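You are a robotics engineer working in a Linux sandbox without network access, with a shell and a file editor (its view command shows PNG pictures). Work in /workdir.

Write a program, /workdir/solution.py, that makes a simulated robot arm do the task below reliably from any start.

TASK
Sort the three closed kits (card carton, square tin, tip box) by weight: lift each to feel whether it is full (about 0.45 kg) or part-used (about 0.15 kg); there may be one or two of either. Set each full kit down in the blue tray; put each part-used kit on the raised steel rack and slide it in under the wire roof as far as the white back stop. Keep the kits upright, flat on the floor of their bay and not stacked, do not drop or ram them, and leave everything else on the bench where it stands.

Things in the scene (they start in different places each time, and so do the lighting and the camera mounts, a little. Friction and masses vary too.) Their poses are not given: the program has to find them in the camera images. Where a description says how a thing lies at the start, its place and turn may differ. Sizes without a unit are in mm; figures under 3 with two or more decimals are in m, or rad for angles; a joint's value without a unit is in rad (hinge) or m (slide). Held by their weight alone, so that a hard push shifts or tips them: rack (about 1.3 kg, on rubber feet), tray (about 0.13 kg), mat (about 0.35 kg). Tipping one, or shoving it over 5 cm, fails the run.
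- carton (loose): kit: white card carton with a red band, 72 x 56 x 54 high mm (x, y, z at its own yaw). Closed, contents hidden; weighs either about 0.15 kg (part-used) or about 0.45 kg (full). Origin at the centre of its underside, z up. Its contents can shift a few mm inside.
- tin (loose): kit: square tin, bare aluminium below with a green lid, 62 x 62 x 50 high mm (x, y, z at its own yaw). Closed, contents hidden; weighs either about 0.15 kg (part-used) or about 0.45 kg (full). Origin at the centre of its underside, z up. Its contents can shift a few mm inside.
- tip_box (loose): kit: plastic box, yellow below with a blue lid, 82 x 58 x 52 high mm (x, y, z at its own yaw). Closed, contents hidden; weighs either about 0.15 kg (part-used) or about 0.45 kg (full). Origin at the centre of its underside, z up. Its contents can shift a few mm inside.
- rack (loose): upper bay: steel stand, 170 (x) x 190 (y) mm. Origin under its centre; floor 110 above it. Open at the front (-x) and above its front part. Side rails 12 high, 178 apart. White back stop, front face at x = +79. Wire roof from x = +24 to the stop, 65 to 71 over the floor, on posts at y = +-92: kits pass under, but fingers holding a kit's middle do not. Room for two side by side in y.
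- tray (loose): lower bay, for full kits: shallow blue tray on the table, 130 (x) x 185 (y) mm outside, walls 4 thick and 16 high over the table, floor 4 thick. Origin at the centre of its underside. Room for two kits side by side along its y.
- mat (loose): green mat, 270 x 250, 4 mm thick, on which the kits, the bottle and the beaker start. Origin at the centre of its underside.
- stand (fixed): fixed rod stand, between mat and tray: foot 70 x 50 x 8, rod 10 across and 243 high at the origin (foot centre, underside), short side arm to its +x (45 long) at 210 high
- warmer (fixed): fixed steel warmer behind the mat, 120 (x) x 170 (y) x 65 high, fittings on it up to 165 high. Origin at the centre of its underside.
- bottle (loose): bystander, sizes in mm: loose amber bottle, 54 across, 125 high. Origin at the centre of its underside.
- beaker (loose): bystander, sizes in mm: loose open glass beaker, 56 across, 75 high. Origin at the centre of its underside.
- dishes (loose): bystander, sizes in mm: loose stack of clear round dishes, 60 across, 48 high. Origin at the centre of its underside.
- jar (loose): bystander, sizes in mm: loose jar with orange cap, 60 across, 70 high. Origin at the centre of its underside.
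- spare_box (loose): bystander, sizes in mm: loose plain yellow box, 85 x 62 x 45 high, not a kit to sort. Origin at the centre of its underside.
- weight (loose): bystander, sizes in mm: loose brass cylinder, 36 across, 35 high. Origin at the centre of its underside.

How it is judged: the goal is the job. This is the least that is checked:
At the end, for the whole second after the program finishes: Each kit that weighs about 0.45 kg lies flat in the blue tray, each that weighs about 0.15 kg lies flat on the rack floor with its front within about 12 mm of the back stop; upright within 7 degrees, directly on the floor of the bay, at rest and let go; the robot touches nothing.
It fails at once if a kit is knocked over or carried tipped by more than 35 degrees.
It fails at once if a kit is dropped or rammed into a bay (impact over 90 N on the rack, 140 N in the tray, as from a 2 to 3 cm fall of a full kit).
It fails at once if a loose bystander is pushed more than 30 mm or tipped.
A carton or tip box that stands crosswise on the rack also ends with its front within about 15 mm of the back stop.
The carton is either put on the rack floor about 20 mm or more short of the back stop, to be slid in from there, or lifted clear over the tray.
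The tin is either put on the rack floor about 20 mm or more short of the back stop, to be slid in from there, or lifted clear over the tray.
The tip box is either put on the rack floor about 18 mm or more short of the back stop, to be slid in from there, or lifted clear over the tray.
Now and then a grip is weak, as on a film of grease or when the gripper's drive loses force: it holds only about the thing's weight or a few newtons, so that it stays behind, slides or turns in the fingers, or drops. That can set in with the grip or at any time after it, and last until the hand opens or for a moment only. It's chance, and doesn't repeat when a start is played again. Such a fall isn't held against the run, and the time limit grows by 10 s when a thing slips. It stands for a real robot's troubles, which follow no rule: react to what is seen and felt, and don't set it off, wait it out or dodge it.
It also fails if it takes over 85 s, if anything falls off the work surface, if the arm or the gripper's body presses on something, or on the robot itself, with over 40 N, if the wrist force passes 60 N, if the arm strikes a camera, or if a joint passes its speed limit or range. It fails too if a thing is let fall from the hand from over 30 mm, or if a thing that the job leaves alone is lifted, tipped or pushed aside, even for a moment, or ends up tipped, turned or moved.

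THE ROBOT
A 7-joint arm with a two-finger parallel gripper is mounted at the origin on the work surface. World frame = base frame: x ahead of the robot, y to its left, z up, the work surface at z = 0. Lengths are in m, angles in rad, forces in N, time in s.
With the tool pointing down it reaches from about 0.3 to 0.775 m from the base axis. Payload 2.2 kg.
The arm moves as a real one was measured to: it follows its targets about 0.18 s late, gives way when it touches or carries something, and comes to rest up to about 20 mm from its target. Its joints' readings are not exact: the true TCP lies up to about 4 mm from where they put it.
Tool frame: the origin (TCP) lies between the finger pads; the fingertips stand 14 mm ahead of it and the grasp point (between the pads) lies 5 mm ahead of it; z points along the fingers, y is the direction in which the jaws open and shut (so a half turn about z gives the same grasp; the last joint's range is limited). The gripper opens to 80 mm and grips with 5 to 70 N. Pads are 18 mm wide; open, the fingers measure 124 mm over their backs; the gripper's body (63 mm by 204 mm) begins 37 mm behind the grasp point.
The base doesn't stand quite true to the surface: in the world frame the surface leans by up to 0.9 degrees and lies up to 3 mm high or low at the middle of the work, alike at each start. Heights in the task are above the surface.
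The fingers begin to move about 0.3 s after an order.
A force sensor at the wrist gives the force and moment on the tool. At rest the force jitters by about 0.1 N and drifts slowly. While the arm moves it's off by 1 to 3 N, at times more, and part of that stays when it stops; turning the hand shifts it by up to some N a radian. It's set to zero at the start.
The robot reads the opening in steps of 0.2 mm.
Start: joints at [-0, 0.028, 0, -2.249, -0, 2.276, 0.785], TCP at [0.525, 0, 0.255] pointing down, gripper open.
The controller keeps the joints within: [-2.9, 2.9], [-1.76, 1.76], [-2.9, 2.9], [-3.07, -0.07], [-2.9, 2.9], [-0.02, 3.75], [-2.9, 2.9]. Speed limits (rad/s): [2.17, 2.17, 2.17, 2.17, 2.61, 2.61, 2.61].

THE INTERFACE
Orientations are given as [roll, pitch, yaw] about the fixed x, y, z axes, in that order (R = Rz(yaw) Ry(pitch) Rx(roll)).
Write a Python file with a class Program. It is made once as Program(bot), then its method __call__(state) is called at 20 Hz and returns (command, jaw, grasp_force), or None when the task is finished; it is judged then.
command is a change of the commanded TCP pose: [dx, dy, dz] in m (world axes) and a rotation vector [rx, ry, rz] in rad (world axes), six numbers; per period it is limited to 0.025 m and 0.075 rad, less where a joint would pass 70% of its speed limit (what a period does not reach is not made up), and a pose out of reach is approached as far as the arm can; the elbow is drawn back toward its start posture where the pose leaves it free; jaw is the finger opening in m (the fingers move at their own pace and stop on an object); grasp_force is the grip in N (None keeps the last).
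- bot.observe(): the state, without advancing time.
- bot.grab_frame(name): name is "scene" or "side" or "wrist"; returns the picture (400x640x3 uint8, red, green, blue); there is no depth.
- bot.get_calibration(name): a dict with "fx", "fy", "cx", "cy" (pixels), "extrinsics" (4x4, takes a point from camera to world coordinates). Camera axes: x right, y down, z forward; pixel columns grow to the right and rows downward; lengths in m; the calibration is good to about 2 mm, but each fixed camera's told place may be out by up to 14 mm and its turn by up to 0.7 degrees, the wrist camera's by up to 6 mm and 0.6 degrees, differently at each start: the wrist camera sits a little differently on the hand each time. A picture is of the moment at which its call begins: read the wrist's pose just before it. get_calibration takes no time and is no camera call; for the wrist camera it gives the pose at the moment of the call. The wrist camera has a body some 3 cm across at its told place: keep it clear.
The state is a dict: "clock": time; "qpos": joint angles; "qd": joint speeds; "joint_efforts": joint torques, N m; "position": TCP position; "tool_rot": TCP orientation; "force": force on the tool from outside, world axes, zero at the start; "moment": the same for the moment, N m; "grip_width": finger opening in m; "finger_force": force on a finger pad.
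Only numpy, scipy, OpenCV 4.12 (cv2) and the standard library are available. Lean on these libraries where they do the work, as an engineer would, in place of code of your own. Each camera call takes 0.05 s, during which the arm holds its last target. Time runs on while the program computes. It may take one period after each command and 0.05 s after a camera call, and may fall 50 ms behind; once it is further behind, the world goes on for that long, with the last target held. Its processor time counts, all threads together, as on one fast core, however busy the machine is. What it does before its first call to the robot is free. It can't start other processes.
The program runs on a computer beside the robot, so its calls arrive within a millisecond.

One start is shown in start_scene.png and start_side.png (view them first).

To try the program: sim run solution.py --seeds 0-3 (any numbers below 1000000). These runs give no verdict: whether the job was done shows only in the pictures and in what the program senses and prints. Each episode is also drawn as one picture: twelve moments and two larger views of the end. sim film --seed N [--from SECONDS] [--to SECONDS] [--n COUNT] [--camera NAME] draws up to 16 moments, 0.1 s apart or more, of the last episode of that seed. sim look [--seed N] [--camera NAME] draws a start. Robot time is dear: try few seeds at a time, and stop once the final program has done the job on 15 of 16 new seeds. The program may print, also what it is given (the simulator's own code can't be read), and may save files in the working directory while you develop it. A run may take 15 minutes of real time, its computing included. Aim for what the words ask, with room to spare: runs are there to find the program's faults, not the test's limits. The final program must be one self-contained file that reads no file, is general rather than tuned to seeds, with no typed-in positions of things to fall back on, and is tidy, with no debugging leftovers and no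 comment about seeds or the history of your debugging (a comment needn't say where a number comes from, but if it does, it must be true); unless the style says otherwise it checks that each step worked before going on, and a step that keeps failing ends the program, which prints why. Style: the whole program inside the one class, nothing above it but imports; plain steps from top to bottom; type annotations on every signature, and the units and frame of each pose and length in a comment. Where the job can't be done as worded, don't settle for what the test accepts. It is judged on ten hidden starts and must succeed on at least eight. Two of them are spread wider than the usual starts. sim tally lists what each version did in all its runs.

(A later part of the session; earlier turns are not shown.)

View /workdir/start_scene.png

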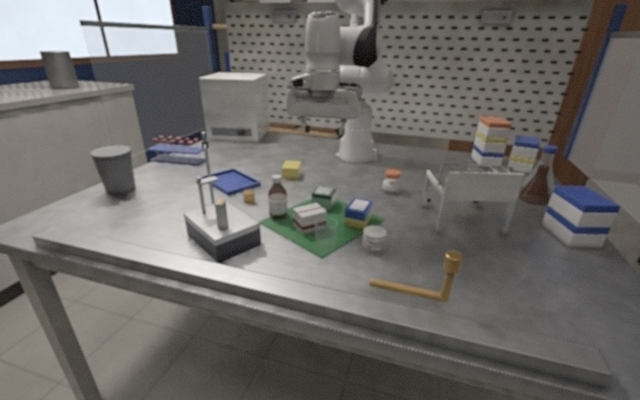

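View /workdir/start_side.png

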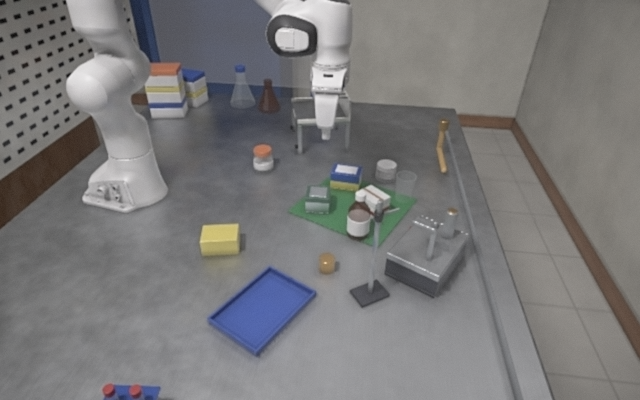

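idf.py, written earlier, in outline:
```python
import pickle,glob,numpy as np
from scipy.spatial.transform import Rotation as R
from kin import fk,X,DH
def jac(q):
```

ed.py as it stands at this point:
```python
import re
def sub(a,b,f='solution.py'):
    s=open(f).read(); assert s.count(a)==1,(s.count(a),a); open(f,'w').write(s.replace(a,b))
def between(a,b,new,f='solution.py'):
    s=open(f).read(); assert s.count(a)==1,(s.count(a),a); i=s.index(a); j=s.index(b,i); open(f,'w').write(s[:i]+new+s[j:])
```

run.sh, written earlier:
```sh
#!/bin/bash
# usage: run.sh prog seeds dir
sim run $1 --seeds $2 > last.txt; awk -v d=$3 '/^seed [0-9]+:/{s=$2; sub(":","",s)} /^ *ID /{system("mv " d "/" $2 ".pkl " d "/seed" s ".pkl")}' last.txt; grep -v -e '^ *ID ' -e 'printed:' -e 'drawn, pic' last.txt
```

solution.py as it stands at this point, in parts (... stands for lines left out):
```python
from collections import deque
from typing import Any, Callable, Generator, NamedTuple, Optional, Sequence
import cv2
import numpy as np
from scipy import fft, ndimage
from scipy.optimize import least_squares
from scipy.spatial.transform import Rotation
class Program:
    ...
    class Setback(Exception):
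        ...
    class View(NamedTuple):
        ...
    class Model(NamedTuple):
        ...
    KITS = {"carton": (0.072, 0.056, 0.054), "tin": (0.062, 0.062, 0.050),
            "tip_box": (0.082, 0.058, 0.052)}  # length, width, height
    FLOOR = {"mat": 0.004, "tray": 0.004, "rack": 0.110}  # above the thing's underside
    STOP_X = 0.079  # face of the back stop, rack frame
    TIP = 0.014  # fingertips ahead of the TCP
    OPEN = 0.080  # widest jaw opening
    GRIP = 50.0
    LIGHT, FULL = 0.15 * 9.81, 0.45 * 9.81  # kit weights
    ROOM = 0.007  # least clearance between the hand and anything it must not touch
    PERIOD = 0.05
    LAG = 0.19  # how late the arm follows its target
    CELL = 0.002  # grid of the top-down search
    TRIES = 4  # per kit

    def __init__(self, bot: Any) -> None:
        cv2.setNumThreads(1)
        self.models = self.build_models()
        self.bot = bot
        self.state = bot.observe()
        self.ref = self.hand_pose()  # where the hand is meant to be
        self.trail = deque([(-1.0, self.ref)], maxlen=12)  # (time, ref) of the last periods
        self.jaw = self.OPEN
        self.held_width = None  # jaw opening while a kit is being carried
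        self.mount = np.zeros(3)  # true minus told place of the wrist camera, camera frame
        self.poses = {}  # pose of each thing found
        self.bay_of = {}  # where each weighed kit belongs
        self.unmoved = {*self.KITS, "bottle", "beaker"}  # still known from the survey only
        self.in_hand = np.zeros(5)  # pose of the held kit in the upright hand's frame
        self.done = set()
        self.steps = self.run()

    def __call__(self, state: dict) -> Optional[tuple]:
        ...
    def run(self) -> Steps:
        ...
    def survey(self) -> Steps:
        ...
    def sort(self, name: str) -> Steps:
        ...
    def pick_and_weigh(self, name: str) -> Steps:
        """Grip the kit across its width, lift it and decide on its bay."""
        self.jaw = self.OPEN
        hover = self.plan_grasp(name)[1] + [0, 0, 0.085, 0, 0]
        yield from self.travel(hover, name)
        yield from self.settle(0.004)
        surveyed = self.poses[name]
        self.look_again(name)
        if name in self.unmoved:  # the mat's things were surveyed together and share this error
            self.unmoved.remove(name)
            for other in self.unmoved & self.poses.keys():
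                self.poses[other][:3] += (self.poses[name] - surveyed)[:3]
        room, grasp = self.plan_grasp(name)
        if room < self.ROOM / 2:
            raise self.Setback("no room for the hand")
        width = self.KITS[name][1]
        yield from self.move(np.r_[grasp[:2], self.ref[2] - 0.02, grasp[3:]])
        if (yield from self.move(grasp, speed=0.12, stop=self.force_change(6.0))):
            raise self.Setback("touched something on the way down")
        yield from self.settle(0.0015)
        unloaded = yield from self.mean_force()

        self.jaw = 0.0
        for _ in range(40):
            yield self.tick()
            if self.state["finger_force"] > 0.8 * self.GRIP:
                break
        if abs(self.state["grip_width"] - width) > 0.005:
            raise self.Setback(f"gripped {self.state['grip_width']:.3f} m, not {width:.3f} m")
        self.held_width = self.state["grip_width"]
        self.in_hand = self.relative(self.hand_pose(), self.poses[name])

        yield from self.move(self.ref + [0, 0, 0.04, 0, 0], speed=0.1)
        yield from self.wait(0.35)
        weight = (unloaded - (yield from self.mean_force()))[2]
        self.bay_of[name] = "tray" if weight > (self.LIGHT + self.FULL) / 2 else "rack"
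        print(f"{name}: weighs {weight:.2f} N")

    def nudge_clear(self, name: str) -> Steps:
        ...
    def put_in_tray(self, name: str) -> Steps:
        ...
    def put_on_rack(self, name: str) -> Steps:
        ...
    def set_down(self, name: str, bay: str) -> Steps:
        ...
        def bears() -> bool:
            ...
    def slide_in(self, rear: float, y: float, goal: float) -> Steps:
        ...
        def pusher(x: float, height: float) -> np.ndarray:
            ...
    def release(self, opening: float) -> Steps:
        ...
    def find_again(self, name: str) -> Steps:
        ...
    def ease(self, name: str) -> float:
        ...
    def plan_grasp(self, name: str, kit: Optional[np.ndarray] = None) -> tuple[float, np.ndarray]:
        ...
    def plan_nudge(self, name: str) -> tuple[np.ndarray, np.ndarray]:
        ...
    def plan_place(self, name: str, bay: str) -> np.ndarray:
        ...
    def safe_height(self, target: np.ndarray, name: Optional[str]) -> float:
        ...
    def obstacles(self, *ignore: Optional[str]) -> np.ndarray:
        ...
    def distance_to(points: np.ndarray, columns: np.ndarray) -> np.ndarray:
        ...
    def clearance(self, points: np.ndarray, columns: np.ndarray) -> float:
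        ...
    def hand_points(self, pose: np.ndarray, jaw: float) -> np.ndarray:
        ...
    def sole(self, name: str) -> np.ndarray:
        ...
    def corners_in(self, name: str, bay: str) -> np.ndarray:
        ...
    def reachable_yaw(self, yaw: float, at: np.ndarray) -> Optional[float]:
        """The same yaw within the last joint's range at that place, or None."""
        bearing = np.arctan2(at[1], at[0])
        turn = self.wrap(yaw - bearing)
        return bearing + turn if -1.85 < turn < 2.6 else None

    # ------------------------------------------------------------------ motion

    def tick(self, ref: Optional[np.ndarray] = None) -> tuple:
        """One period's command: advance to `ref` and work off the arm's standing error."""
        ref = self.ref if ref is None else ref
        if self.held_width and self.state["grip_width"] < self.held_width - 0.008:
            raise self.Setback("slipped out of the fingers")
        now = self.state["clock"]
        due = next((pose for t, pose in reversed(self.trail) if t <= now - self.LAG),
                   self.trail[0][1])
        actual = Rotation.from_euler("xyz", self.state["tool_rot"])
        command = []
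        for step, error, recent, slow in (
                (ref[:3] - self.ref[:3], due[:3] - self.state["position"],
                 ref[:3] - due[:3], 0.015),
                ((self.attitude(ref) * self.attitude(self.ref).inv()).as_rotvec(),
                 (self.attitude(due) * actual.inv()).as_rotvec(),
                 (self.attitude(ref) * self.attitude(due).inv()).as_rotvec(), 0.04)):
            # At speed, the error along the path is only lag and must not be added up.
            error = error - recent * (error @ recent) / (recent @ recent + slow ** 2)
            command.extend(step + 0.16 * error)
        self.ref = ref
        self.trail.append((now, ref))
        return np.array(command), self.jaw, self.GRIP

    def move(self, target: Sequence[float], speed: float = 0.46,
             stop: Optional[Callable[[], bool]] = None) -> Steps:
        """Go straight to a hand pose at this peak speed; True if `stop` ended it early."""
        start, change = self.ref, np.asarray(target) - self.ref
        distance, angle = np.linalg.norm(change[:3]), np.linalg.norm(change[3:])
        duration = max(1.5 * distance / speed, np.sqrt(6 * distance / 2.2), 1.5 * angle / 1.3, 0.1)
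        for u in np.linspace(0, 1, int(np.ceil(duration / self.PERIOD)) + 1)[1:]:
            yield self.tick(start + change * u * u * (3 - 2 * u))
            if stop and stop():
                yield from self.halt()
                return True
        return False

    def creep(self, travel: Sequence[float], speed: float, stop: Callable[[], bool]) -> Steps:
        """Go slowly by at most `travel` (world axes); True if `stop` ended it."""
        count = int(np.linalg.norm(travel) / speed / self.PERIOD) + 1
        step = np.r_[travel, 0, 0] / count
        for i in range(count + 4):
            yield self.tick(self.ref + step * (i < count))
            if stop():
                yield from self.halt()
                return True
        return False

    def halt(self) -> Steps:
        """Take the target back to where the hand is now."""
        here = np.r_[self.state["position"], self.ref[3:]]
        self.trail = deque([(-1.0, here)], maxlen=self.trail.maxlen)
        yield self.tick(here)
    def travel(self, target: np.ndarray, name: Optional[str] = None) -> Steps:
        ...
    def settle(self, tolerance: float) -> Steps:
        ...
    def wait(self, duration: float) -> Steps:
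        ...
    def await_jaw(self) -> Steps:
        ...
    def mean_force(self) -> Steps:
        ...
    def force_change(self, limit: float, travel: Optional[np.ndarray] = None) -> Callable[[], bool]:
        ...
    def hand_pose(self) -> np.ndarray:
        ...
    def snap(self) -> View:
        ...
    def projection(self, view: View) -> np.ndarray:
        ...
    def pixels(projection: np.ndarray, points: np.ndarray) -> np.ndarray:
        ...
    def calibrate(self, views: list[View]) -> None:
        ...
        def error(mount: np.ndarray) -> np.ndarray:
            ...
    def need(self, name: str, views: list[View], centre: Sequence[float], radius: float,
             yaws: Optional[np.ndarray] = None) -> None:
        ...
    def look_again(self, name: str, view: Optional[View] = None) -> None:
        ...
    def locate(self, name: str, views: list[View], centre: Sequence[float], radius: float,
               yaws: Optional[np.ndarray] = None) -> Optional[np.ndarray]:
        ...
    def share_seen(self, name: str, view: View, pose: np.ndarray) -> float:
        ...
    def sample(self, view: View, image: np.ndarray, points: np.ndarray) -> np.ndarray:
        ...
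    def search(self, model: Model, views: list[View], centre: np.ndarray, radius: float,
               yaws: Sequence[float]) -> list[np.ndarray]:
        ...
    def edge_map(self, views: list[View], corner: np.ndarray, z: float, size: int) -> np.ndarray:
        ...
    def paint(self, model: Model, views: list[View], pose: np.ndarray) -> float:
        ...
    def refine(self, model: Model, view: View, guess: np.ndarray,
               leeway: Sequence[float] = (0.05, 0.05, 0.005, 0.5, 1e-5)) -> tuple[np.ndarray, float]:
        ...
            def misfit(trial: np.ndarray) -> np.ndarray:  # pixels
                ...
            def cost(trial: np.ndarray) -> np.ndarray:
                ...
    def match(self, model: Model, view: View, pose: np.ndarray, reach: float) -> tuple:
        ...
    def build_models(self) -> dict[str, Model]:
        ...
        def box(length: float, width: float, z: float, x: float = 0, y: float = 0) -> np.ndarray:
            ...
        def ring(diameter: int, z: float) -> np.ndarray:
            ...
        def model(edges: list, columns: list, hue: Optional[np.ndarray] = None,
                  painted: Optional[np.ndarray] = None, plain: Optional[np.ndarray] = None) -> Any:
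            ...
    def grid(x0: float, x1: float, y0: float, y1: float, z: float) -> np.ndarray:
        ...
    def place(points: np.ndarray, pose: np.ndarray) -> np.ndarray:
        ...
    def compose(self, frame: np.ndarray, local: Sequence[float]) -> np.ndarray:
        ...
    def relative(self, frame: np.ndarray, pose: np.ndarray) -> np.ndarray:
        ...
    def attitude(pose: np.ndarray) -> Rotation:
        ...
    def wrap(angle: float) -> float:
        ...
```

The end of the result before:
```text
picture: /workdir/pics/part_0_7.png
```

```bash
cd /workdir; cat > idf2.py <<'E'
from idf import *
from scipy.optimize import least_squares
sh,log=pickle.load(open(sorted(glob.glob('data/*.pkl'))[0],'rb'))
t=np.array([l[0]['clock'] for l in log]); Q=np.array([l[0]['qpos'] for l in log]); QD=np.array([l[0]['qd'] for l in log])
q0=np.array([0,.028,0,-2.249,0,2.276,.785])
def targets(kn,iters):
    q=q0.copy(); out=[]
    for i in range(len(log)-1):
        dp=log[i+1][1]-log[i][1]; dR=R.from_rotvec(log[i+1][2])*R.from_rotvec(log[i][2]).inv()
        J,T=jac(q); p=T[:3,3]+dp; Rc=dR*R.from_matrix(T[:3,:3])
        for k in range(iters):
            J,T=jac(q); P=np.linalg.pinv(J); q=q+P@np.r_[p-T[:3,3],(Rc*R.from_matrix(T[:3,:3]).inv()).as_rotvec()]+(k==0)*kn*(np.eye(7)-P@J)@(q0-q)
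        out.append(q)
    return np.array(out+[q])
def sim(qt,d,f,tv,m):
    dt=.005; ts=np.arange(0,t[-1]+.01,dt); U=np.stack([np.interp(ts-d,t,qt[:,j]) for j in range(7)],1); q=Q[0]+0*f; v=0*q; o=[]
    for u in U:
        v=m*v/dt+(u-q); v=np.sign(v)*np.maximum(abs(v)-f,0)/(m/dt+tv); q=q+v*dt; o.append(q)
    return np.array(o)[np.rint(t/dt).astype(int)]
if __name__=='__main__':
  for kn,it in ((0,3),(.02,3),(.05,3),(.1,3),(.2,3),(.5,3),(.1,1)):
    qt=targets(kn,it)
    s=least_squares(lambda x:(sim(qt,x[0],x[1:8],x[8:15],x[15:22])-Q).ravel(),np.r_[.08,[.02]*7,[.11]*7,[.008]*7],bounds=(0,1),x_scale=.01,max_nfev=12,diff_step=1e-2)
    print(kn,it,'res',s.fun.reshape(-1,7).std(0)*1e3,'\n  d',s.x[0],'f',s.x[1:8]*1e3,'tv',s.x[8:15],'m',s.x[15:]*1e3)
E
time python3 idf2.py
```

View /workdir/pics/part_0_7.png

```text
0 3 res [107.991   9.583 130.188   7.529  27.804   8.949  10.686] 
  d 2.0768108315816624e-06 f [ 51.152  20.994 158.929  27.801   9.726  18.679  33.898] tv [0.138 0.262 0.011 0.272 0.001 0.267 0.212] m [992.33   48.493  14.702  31.994   0.     13.354  17.939]
0.02 3 res [93.922  8.594 90.621  7.538 17.896  9.029 10.002] 
  d 1.841896201135281e-08 f [13.876 20.986  0.203 27.779 18.466 18.768 29.279] tv [0.351 0.255 0.    0.273 0.    0.268 0.221] m [319.713  47.657   6.865  32.096   0.     12.758  13.3  ]
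0.05 3 res [82.434  8.371 84.545  7.541 14.641  9.036 12.208] 
  d 2.253320293156942e-10 f [25.217 20.949  0.048 27.772 24.396 18.803 14.083] tv [0.243 0.254 0.    0.273 0.    0.268 0.242] m [203.483  47.396   5.331  32.15    3.501  12.632  16.092]
0.1 3 res [78.585  8.321 87.756  7.542 13.688  9.03  11.352] 
  d 4.782581029700298e-12 f [ 33.605  20.876 128.806  27.78   20.221  18.812  13.934] tv [0.191 0.254 0.001 0.273 0.018 0.268 0.243] m [170.7    47.192   0.715  32.219   0.268  12.611  16.483]
0.2 3 res [76.074  8.326 84.13   7.537 13.046  9.012 10.865] 
  d 1.5838926312598022e-07 f [ 40.137  20.857 121.     27.714  20.989  18.817  13.881] tv [0.164 0.254 0.    0.274 0.014 0.268 0.243] m [140.739  47.107   0.721  31.97    2.494  12.636  16.966]
0.5 3 res [74.545  8.421 78.201  7.496 13.468  8.845 10.66 ] 
  d 0.003400553644785466 f [ 46.996  21.714 100.284  27.409  21.893  19.171  15.095] tv [0.158 0.249 0.004 0.272 0.05  0.259 0.239] m [135.822  43.205   3.044  30.109  10.086  13.611  16.632]
0.1 1 res [78.212 12.971 84.241  9.331 11.463  7.888 11.589] 
  d 1.3559665440244206e-06 f [ 33.045  14.756 118.419  22.168  21.908  19.532  13.626] tv [0.193 0.277 0.    0.263 0.008 0.262 0.242] m [171.037  42.859   1.81   30.256   0.353  14.161  16.525]

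real	0m33.032s
user	0m49.267s
sys	0m0.200s
```

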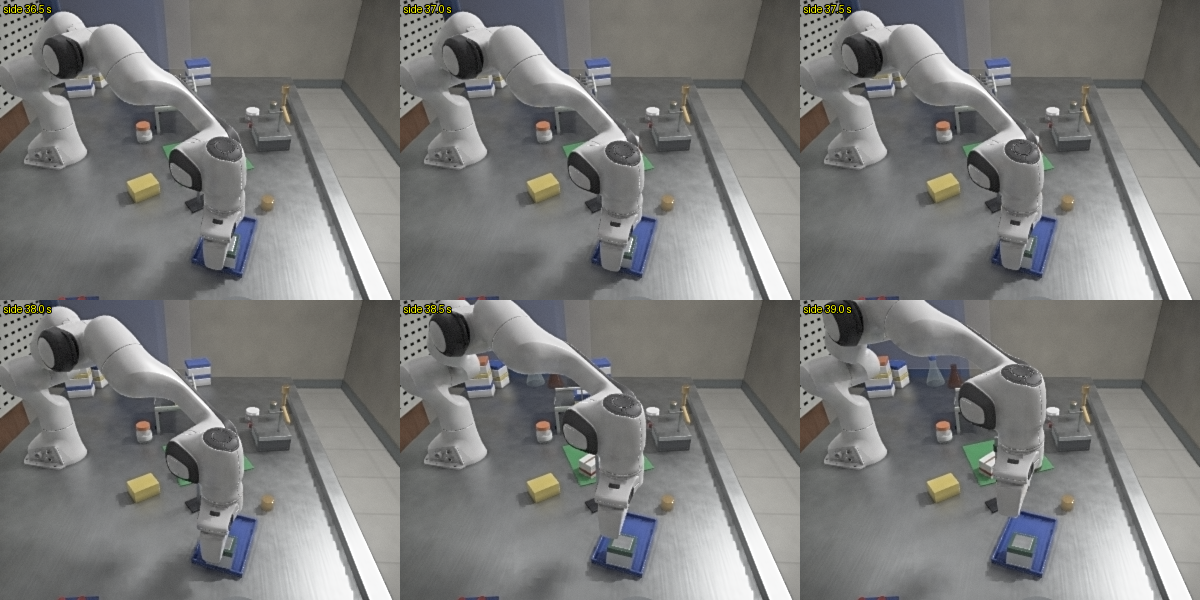

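```bash
cd /workdir; cat > idf3.py <<'E'
from idf2 import *
def targets2(p0,R0):
    out=[]
    for i in range(len(log)):
        k=min(i+1,len(log)-1); p=log[k][1]+p0; Rc=R.from_rotvec(R0)*R.from_rotvec(log[k][2]); q=Q[min(i+5,len(Q)-1)].copy()
        for _ in range(3):
            J,T=jac(q); q=q+np.linalg.pinv(J)@np.r_[p-T[:3,3],(Rc*R.from_matrix(T[:3,:3]).inv()).as_rotvec()]
        out.append(q)
    return np.array(out)
qt=targets2(np.zeros(3),np.zeros(3))
for i in range(0,len(t),3): print(f'{t[i]:.2f}',((qt[i]-Q[i])*1e3).round().astype(int),(QD[i]*1e3).round().astype(int),Q[i,[0,2]],log[i][0]['joint_efforts'][[0,2,4,6]])
for d in (.04,.08,.12,.16):
    s=least_squares(lambda x:(sim(qt+x[21:],d,x[0:7],x[7:14],x[14:21])-Q).ravel(),np.r_[[.02]*7,[.11]*7,[.008]*7,[.001]*7],bounds=([0]*21+[-1]*7,1),x_scale=.01,max_nfev=12,diff_step=1e-2)
    print(d,'res',s.fun.reshape(-1,7).std(0)*1e3,'\n  f',s.x[:7]*1e3,'tv',s.x[7:14],'m',s.x[14:21]*1e3,s.x[21:]*1e3)
E
time python3 idf3.py
```

```text
0.00 [ 0 -1  0  0  0 -1  0] [-2 -1 -2  0  1  3  0] [-0.  0.] [-0.264 -0.225  0.478  0.029]
0.30 [  0 -15   0   0   0 -14   0] [ 0 -1  0  0  0  0  0] [-0.  0.] [-0.249 -0.225  0.481  0.026]
0.45 [  0 -41   0   0   0 -41   0] [-2 -1 -1  0 -1 -1 -1] [-0.  0.] [-0.239 -0.206  0.478  0.022]
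0.60 [  0 -71   0   3   0 -77   0] [ -1 -87   0   0   2 -50   1] [-0.  0.] [-0.21  -0.186  0.488  0.012]
0.75 [   0  -87    0    9    0 -100    0] [  -2 -227    0    1   -1 -228   -1] [-0.  0.] [-0.208 -0.207  0.501  0.013]
0.90 [   0  -86    0   18    0 -109    0] [   0 -304   -1   20    1 -312    0] [-0.  0.] [-0.203 -0.249  0.517  0.017]
1.05 [   0  -77    0   26    0 -109    0] [  -1 -306    1   48   -2 -339    0] [-0.  0.] [-0.196 -0.299  0.534  0.016]
1.20 [   0  -66    0   32    0 -105    0] [   0 -273   -1   74    3 -336   -1] [-0.  0.] [-0.185 -0.341  0.558  0.02 ]
1.35 [  0 -53   0  35   0 -96   0] [   1 -230    0   89   -2 -309   -1] [-0.  0.] [-0.183 -0.373  0.568  0.018]
1.50 [  0 -40   0  34   0 -82   0] [   0 -186   -1   92    0 -262    2] [-0.  0.] [-0.172 -0.411  0.588  0.014]
1.65 [  0 -24   0  28   0 -63   0] [   2 -127    0   76    1 -195    2] [-0.  0.] [-0.172 -0.433  0.602  0.022]
1.80 [  0 -10   0  20   0 -42   0] [  1 -67   1  36   0 -92   0] [-0.  0.] [-0.167 -0.453  0.604  0.019]
1.95 [  0  -5   0  17   0 -35   0] [ 1 -5  0  1  0 -6 -1] [-0.  0.] [-0.161 -0.454  0.614  0.012]
2.10 [  0  -5   0  17   0 -35   0] [ 0 -2 -1  0  1 -1  1] [-0.  0.] [-0.163 -0.454  0.609  0.014]
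2.25 [  0  -5   0  17   0 -35   0] [-1  0  0  0  0 -3  0] [-0.  0.] [-0.166 -0.456  0.61   0.015]
2.40 [  0  -5   0  17   0 -35   0] [ 1  1 -1  0 -1  0  0] [-0.  0.] [-0.165 -0.455  0.611  0.013]
2.60 [  5  -7   7  15   2 -35  11] [-1  1 -1  1 -1  2  0] [-0.  0.] [-0.059 -0.328  0.632  0.022]
2.75 [ 20 -12  24  10   7 -34  43] [25 -2 19 -1  2 -3  1] [0.001 0.001] [1.22  1.236 0.937 0.286]
2.90 [ 36 -16  41   7  14 -33  83] [ 92  -4 110   0   2  -7 155] [0.009 0.01 ] [1.785 1.748 1.353 0.56 ]
3.05 [ 47 -15  50   8  22 -32 103] [168  -1 193   2  24  -4 325] [0.029 0.033] [1.374 1.13  1.579 0.525]
3.20 [ 52  -7  52  17  24 -33 113] [209   1 230  -1  50   2 405] [0.058 0.065] [0.878 0.365 1.542 0.503]
3.35 [ 55   9  51  34  23 -33 117] [231   1 240   5  50   0 442] [0.091 0.101] [ 0.627 -0.177  1.537  0.495]
3.50 [ 55  31  45  55  19 -34 114] [242   0 232  34  39   2 450] [0.126 0.136] [ 0.421 -0.673  1.526  0.485]
3.65 [ 53  53  36  73  15 -35 105] [239  48 203  90  20   0 430] [0.162 0.169] [ 0.127 -1.204  1.518  0.479]
3.80 [ 47  62  23  79  11 -37  88] [227 132 156 144   1  -1 383] [0.197 0.196] [-0.159 -1.604  1.468  0.48 ]
3.95 [ 37  54   9  72   9 -38  65] [194 164  90 158  -1   3 289] [0.229 0.215] [-0.375 -1.804  1.273  0.479]
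4.10 [ 17  35   0  54   8 -38  36] [151 132  16 124   0   0 173] [0.255 0.223] [-0.631 -1.951  1.06   0.475]
4.25 [  9  20  -7  40   7 -38  21] [44 61 -1 53  0  0 44] [0.27  0.223] [-0.445 -2.508  0.954  0.488]
4.40 [ 15  16 -15  35   5 -38  19] [ 39   9 -44  12   2  -5   0] [0.274 0.221] [ 0.202 -2.355  0.911  0.51 ]
4.55 [ 18  16 -16  34   3 -37  20] [ 69   0 -72   2  -1  -2   2] [0.283 0.211] [ 0.383 -2.02   0.844  0.511]
4.70 [ 19  16 -16  34   2 -36  21] [ 72   0 -71   2   1  -2   3] [0.294 0.2  ] [ 0.332 -1.995  0.765  0.513]
4.90 [ 14  18 -10  34   0 -34  23] [ 63  -3 -57   1   1   1   6] [0.308 0.187] [ 0.214 -1.925  0.664  0.504]
5.05 [ 19  28  -6  35  -2 -25  33] [ 59   8 -47   2   1   1  18] [0.316 0.18 ] [ 0.564 -1.675  0.622  0.519]
5.20 [ 25  41  -1  37  -5 -11  44] [ 86  44 -26   6   1   1  67] [0.327 0.174] [ 0.768 -1.374  0.539  0.521]
5.35 [31 53  1 39 -9  7 53] [109 100  -3  29  -1   1 113] [0.342 0.173] [ 0.642 -1.409  0.387  0.516]
5.50 [ 35  62   1  41 -14  20  59] [137 146   1  31  -1 102 141] [0.361 0.173] [ 0.463 -1.178  0.185  0.514]
5.65 [ 37  67   1  45 -19  22  62] [147 184  -1  37   1 138 155] [0.382 0.173] [ 0.396 -0.79  -0.052  0.518]
5.80 [ 37  68   1  49 -24  20  63] [152 202  -1  53 -23 141 164] [0.404 0.173] [ 0.349 -0.392 -0.161  0.523]
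5.95 [ 35  66   1  51 -25  16  61] [148 206  -3  71 -37 127 164] [0.427 0.173] [ 0.255 -0.126 -0.15   0.513]
6.10 [ 30  59   0  50 -24  11  55] [132 196  -1  77 -38 107 149] [0.448 0.173] [ 0.139 -0.05  -0.152  0.511]
6.25 [ 22  48   0  46 -22   5  46] [107 170   0  79 -29  80 120] [0.466 0.173] [ 0.03  -0.183 -0.157  0.506]
6.40 [ 16  32  -4  38 -19  -2  35] [ 76 121   0  66 -19  51  82] [0.48  0.173] [-0.072 -0.557 -0.157  0.507]
6.55 [ 15  17 -11  30 -16  -6  26] [ 52  60 -21  40  -6  11  29] [0.489 0.172] [-0.198 -0.966 -0.162  0.503]
6.70 [ 15  13 -13  27 -15  -7  24] [ 47   7 -52  12   1   0  -1] [0.497 0.166] [ 0.094 -0.625 -0.132  0.493]
6.85 [ 15  13 -12  25 -15  -7  24] [ 49  -1 -54   8   1   0  -1] [0.504 0.158] [ 0.308 -0.443 -0.095  0.465]
7.00 [ 17  13 -13  25 -14  -7  23] [ 51   1 -50   2   0  -2  -1] [0.511 0.15 ] [ 0.271 -0.49  -0.072  0.47 ]
7.15 [ 14  12 -11  25 -13  -7  19] [ 51   3 -47   1   2   0   0] [0.519 0.142] [ 0.223 -0.533 -0.045  0.466]
7.35 [  8   9  -9  20 -12  -6 -32] [ 32   1 -34   0   1   0  -2] [0.527 0.134] [ 0.276 -0.517 -0.091  0.202]
7.50 [   4    1  -11   11  -10   -4 -130] [  37    1  -31    2  -19   -1 -172] [0.532 0.129] [ 0.133 -0.639 -0.169 -0.696]
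7.65 [   1   -8  -14   -1   -7   -1 -209] [   8   -1  -40    1    1    2 -613] [0.536 0.124] [-0.165 -0.916 -0.115 -0.661]
7.80 [   0  -20  -16  -16   -5    2 -259] [  -1   -1  -60    1    0    0 -901] [0.536 0.117] [-0.1   -0.663  0.022 -0.628]
7.95 [   0  -32  -17  -31   -4    5 -288] [    2    -1   -64     1     2    -1 -1074] [0.536 0.107] [-0.235 -0.57   0.141 -0.6  ]
8.10 [  -1  -43  -17  -43   -2    8 -297] [    0   -15   -67   -31     3     0 -1162] [0.536 0.097] [-0.441 -0.589  0.264 -0.588]
8.25 [  -1  -49  -17  -48   -1   10 -286] [    1   -58   -66   -73    -2     0 -1169] [0.536 0.087] [-0.592 -0.605  0.364 -0.561]
8.40 [  -1  -48  -15  -47   -1   12 -256] [    0   -79   -64   -82    -1     0 -1091] [0.536 0.077] [-0.672 -0.639  0.455 -0.527]
8.55 [  -1  -43  -12  -43    0   13 -205] [   1  -69  -56  -77    0    6 -928] [0.536 0.068] [-0.658 -0.65   0.525 -0.495]
8.70 [  -1  -37   -7  -36    0   12 -134] [   1  -52  -40  -64   -3    9 -680] [0.536 0.061] [-0.555 -0.656  0.554 -0.45 ]
8.85 [ -1 -31  -3 -29   0  11 -59] [   0  -29  -22  -36    0    8 -350] [0.536 0.056] [-0.353 -0.64   0.565 -0.407]
9.00 [ -1 -28  -1 -25   0  10 -30] [ -1  -8  -2 -13   1   4 -84] [0.536 0.054] [-0.16  -0.725  0.518 -0.476]
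9.15 [ -1 -28  -1 -24   0  10 -24] [ -1   1  -2  -2   0   2 -18] [0.536 0.054] [-0.053 -0.847  0.502 -0.505]
9.30 [  1 -28  -3 -24   0   9 -22] [ 0 -1 -4 -1  1  2 -6] [0.536 0.054] [ 0.119 -0.85   0.505 -0.509]
9.45 [  2 -28  -4 -24   0   9 -21] [ 6 -1 -8  2 -1  1 -4] [0.536 0.053] [ 0.272 -0.819  0.498 -0.507]
9.65 [  1 -39 -12 -36   0  10 -18] [10  1 -8 -1 -1  1  1] [0.538 0.051] [ 0.145 -0.922  0.503 -0.491]
9.80 [ -2 -69 -32 -66   0  10 -10] [ -2 -44 -53 -50  -1   0  -1] [0.538 0.048] [-0.894 -1.764  0.496 -0.329]
9.95 [ -22 -102  -41  -96   -2    9    3] [  -1 -152 -162 -162   -1    1    0] [0.538 0.032] [-2.298 -2.005  0.5   -0.073]
10.10 [ -48 -127  -41 -116   -8    3   17] [-124 -275 -172 -266   -1    1    0] [0.53  0.006] [-2.867 -2.366  0.423  0.204]
10.25 [ -68 -140  -44 -121  -18   -7   31] [-229 -363 -202 -337    1    1    1] [ 0.504 -0.021] [-2.477 -2.055  0.159  0.399]
10.40 [ -85 -141  -46 -111  -33  -22   43] [-307 -407 -232 -354   -8    1    2] [ 0.463 -0.054] [-2.199 -1.681 -0.327  0.576]
10.55 [-101 -128  -48  -89  -43  -37   47] [-371 -401 -256 -316 -101  -63   55] [ 0.413 -0.091] [-2.01  -1.255 -0.3    0.589]
10.70 [-115 -104  -49  -59  -45  -43   42] [-436 -355 -273 -229 -135 -111   50] [ 0.353 -0.13 ] [-1.905 -0.781 -0.273  0.581]
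10.85 [-123  -70  -49  -24  -42  -44   36] [-484 -266 -282 -118 -140 -120   22] [ 0.284 -0.172] [-1.71  -0.132 -0.257  0.571]
11.00 [-123  -31  -46   11  -35  -43   31] [-506 -138 -281    1 -121 -105    5] [ 0.209 -0.215] [-1.456  0.58  -0.235  0.54 ]
11.15 [-115    9  -44   53  -26  -49   25] [-505  -52 -266   14  -90  -20    1] [ 0.133 -0.256] [-1.2    1.28  -0.218  0.443]
11.30 [-103   50  -40   95  -14  -55   19] [-463    0 -245  127  -44  -55    2] [ 0.06  -0.294] [-1.095  1.827 -0.185  0.336]
11.45 [-89  90 -34 124  -2 -56  12] [-422  109 -207  256   -1  -75    0] [-0.006 -0.328] [-0.841  2.314 -0.105  0.203]
11.60 [-76 108 -24 133  11 -56   6] [-370  251 -155  337   -3  -61    3] [-0.066 -0.355] [-0.676  2.551  0.463  0.134]
11.75 [-65 103 -11 126  25 -56   0] [-316  314  -94  353   -1  -54    2] [-0.117 -0.374] [-0.652  2.459  1.232  0.11 ]
11.90 [-47  80  -3 103  32 -53  -3] [-268  289  -24  313   59  -54    1] [-0.161 -0.383] [-0.567  2.253  1.509  0.045]
12.05 [-30  48  10  68  25 -46  -5] [-177  208    0  221   66  -44    2] [-0.195 -0.383] [-0.463  2.676  1.471 -0.059]
12.20 [-29  27  25  44  20 -41  -7] [-119   89   63   93   35  -24    0] [-0.215 -0.381] [-0.475  3.261  1.467 -0.111]
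12.35 [-30  20  27  37  19 -38 -10] [-118   19  127   15   21   -8   -2] [-0.233 -0.365] [-1.177  2.277  1.461 -0.052]
12.50 [-30  20  25  36  19 -37 -12] [-121   -1  125    0   17   -3    1] [-0.251 -0.346] [-1.41   1.9    1.46  -0.083]
12.65 [-12  20   7  36  17 -37 -12] [-123    1  116    0   18   -4    1] [-0.27  -0.328] [-1.303  1.911  1.465 -0.141]
0.04 res [1.505 7.761 2.201 6.815 0.871 6.441 5.202] 
  f [ 1.447 18.564  3.987 23.909 15.471 20.091 28.123] tv [0.198 0.23  0.143 0.254 0.164 0.157 0.185] m [19.622 32.863 19.422 22.878 19.696 14.322 15.038] [ 0.312  0.798 -1.269 -1.902  0.249 17.477  1.769]
0.08 res [1.39  7.735 2.312 6.699 0.867 6.496 5.469] 
  f [ 0.953 17.658  3.645 23.605 15.244 19.921 25.392] tv [0.161 0.2   0.108 0.219 0.133 0.119 0.151] m [12.629 23.413 13.189 13.931 12.927  9.118  7.558] [ 0.037  0.855 -1.364 -1.865  0.188 17.382 -0.256]
0.12 res [1.333 7.737 2.422 6.652 0.878 6.549 5.519] 
  f [ 0.878 17.018  3.434 23.426 15.054 19.798 24.684] tv [0.122 0.166 0.071 0.182 0.1   0.081 0.113] m [ 7.078 15.783  7.826  6.152  7.782  5.327  1.493] [-0.005  0.936 -1.437 -1.862  0.199 17.308 -0.707]
0.16 res [1.318 7.771 2.545 6.64  0.914 6.6   5.694] 
  f [ 0.929 16.556  3.192 23.386 14.889 19.566 25.014] tv [0.082 0.131 0.034 0.143 0.065 0.044 0.073] m [3.04  9.759 3.996 0.009 3.866 2.223 0.   ] [ 0.008  1.025 -1.408 -1.853  0.217 17.169 -0.642]

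real	0m29.200s
user	0m40.918s
sys	0m0.144s
```

```bash
cd /workdir; cat > e2.py <<'E'
from ed import *
between('    def tick(','    def move(','''    def tick(self, ref: Optional[np.ndarray] = None) -> tuple:
        """One period's command: advance to `ref` and work off the arm's standing error."""
        ref = self.ref if ref is None else ref
        if self.held_width and self.state["grip_width"] < self.held_width - 0.008:
            raise self.Setback("slipped out of the fingers")
        now = self.state["clock"]
        due = np.mean([next((pose for t, pose in reversed(self.trail) if t <= now - lag),
                            self.trail[0][1]) for lag in self.LAGS], axis=0)
        actual = Rotation.from_euler("xyz", self.state["tool_rot"])
        error = np.r_[due[:3] - self.state["position"],
                      (self.attitude(due) * actual.inv()).as_rotvec()]
        recent = self.twist(due, ref)
        for part, slow in ((slice(0, 3), 0.008), (slice(3, 6), 0.03)):
            # At speed, the error along the path is only lag and must not be added up.
            error[part] -= (recent[part] * (error[part] @ recent[part])
                            / (recent[part] @ recent[part] + slow ** 2))
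        step = self.twist(self.ref, ref)
        command = step + self.GAIN * error

        # A joint sticks until its target is a dead band ahead: jump that band when it reverses.
        jacobian = self.jacobian()
        before = self.side
        self.side = np.clip(before + np.linalg.pinv(jacobian) @ command / self.FLIP, -1, 1)
        command += jacobian @ (self.DEAD_BAND * (self.side - before))
        command += self.LEAD * (step - self.last_step)  # running ahead shortens the lag

        self.ref, self.last_step = ref, step
        self.trail.append((now, ref))
        return command, self.jaw, self.GRIP

    def twist(self, start: np.ndarray, end: np.ndarray) -> np.ndarray:
        """Shift and rotation vector, world axes, from one hand pose to another."""
        turn = self.attitude(end) * self.attitude(start).inv()
        return np.r_[end[:3] - start[:3], turn.as_rotvec()]

    def jacobian(self) -> np.ndarray:
        """6x7 matrix from joint speeds to the TCP's twist, world axes."""
        frame, origin, columns = np.eye(3), np.zeros(3), []
        for (a, d, twist), angle in zip(self.LINKS, self.state["qpos"]):
            origin = origin + a * frame[:, 0]
            frame = frame @ Rotation.from_euler("XZ", [twist * np.pi / 2, angle]).as_matrix()
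            origin = origin + d * frame[:, 2]
            columns.append([self.state["position"] - origin, frame[:, 2]])
        levers, axes = np.swapaxes(columns, 0, 1)
        return np.hstack([np.cross(axes, levers), axes]).T

''')
sub('''    LAG = 0.19  # how late the arm follows its target
''','''    # Denavit-Hartenberg rows of the arm: a, d, and the link's twist in quarter turns.
    LINKS = ((0, 0.333, 0), (0, 0, -1), (0, 0.316, 1), (0.0825, 0, 1), (-0.0825, 0.384, -1),
             (0, 0, 1), (0.088, 0, 1))
    DEAD_BAND = np.array([0.003, 0.014, 0.003, 0.017, 0.011, 0.015, 0.019])  # per joint
    FLIP = 0.0015
    GAIN = 0.14
    LEAD = 1.5
    LAGS = (0.14, 0.19, 0.24)  # the arm follows the mean of its targets of these times ago
''')
sub('''        self.jaw = self.OPEN
        self.held_width = None  #''','''        self.last_step = np.zeros(6)
        self.side = np.zeros(7)  # which end of its dead band each joint's target is at, -1 to 1
        self.jaw = self.OPEN
        self.held_width = None  #''')
E
python3 e2.py
cat > ctl.txt <<'E'

class Program(Program):
    def run(s):
        for name,kw in VARS:
            for k,v in kw.items(): setattr(s,k,v)
            out=[]
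            def rec(g):
                for c in g:
                    out.append(s.state['position']-s.ref[:3]); yield c
            for p in ([.45,.06,.33,.5,0],[.6,-.1,.4,-.4,0]):
                yield from s.move(p); out.clear(); yield from rec(s.wait(.7)); a=np.array(out)*1e3; out.clear()
                yield from rec(s.move(np.array(p)-[0,0,.085,0,0],speed=.14)); b=np.array(out)*1e3; out.clear()
                yield from rec(s.wait(.8)); c=np.array(out)*1e3; out.clear(); e=(s.hand_pose()-s.ref)[3:]*1e3
                yield from rec(s.move(np.array(p)-[0,0,.045,0,0],speed=.1));  yield from rec(s.wait(.6)); d=np.array(out)*1e3
                print(name,'arrive',np.linalg.norm(a,axis=1)[3::2].round(1),'desc lat',np.hypot(b[:,0],b[:,1]).max().round(1),'settle',np.linalg.norm(c,axis=1)[3::2].round(1),'minz',c[:,2].min().round(1),e.round(),'lift lat',np.hypot(d[:,0],d[:,1]).max().round(1),d[-1].round(1))
D=Program.DEAD_BAND
E
(cat solution.py wrap.txt ctl.txt; echo "VARS=[('A',{}),('B',dict(DEAD_BAND=D*.7)),('C',dict(DEAD_BAND=D*1.15,GAIN=.1)),('D',dict(DEAD_BAND=D,GAIN=.14,FLIP=.0007,LEAD=2.2,LAGS=(.09,.14,.19)))]") > dev.py; ./run.sh dev.py 100 runs
```

```text
seed 100: ran (38.85 s)
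  peaks (forces smoothed over 0.04 s; joint_speed as a share of its limit): {'wrist_N': 2.82, 'joint_speed': 0.54}
    A arrive [12.2 11.4  8.8  9.1  9.4  8.6] desc lat 5.2 settle [ 8.3  3.8  7.9 13.8 11.4  3.6  9.3] minz -9.3 [ -1. -25.] lift lat 12.1 [-1.9 -0.5 -7.2]
    A arrive [10.6 10.8 10.2  9.6  8.8  7.1] desc lat 4.9 settle [11.4  5.9 17.5 21.9 12.1  8.8 16.3] minz -15.1 [ -1. -22.] lift lat 8.6 [  0.2  -1.8 -14.9]
    B arrive [9.6 9.  9.4 9.3 8.5 6.6] desc lat 4.7 settle [6.3 3.7 1.7 5.2 8.2 7.7 5.6] minz -6.8 [0. 6.] lift lat 7.9 [-4.4 -1.  -5.3]
    B arrive [11.1 11.3 10.8  9.7  8.7  7.6] desc lat 5.8 settle [ 8.5  2.5 10.4 15.6 12.2  3.6  8.7] minz -9.4 [ -2. -23.] lift lat 6.0 [ -1.2  -0.2 -12.6]
    C arrive [8.9 7.4 6.5 7.1 7.2 7.1] desc lat 6.6 settle [11.3  6.6  4.6 10.3 12.2  6.9  4.9] minz -12.2 [ -2. -21.] lift lat 14.5 [ -3.3   0.5 -10. ]
    C arrive [ 9.7  9.6  9.2  9.8 10.   9. ] desc lat 7.6 settle [14.5  4.8 16.4 23.4 15.5  6.8 16.8] minz -17.6 [  4. -27.] lift lat 9.4 [  0.6   0.9 -17.7]
    D arrive [11.3 10.8 11.8 10.8  9.2  7.4] desc lat 5.6 settle [ 7.  10.  16.8 12.5  4.8  8.6  7.9] minz -10.4 [ 3. -5.] lift lat 11.4 [ 3.2 -0.6 -2.4]
    D arrive [12.1 12.8 13.6 11.5  7.7  4.4] desc lat 5.2 settle [ 8.7 11.  21.9 18.6  8.  11.4 12.5] minz -15.1 [-7. -1.] lift lat 8.7 [ 4.2 -2.6 -7. ]
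1 run
```

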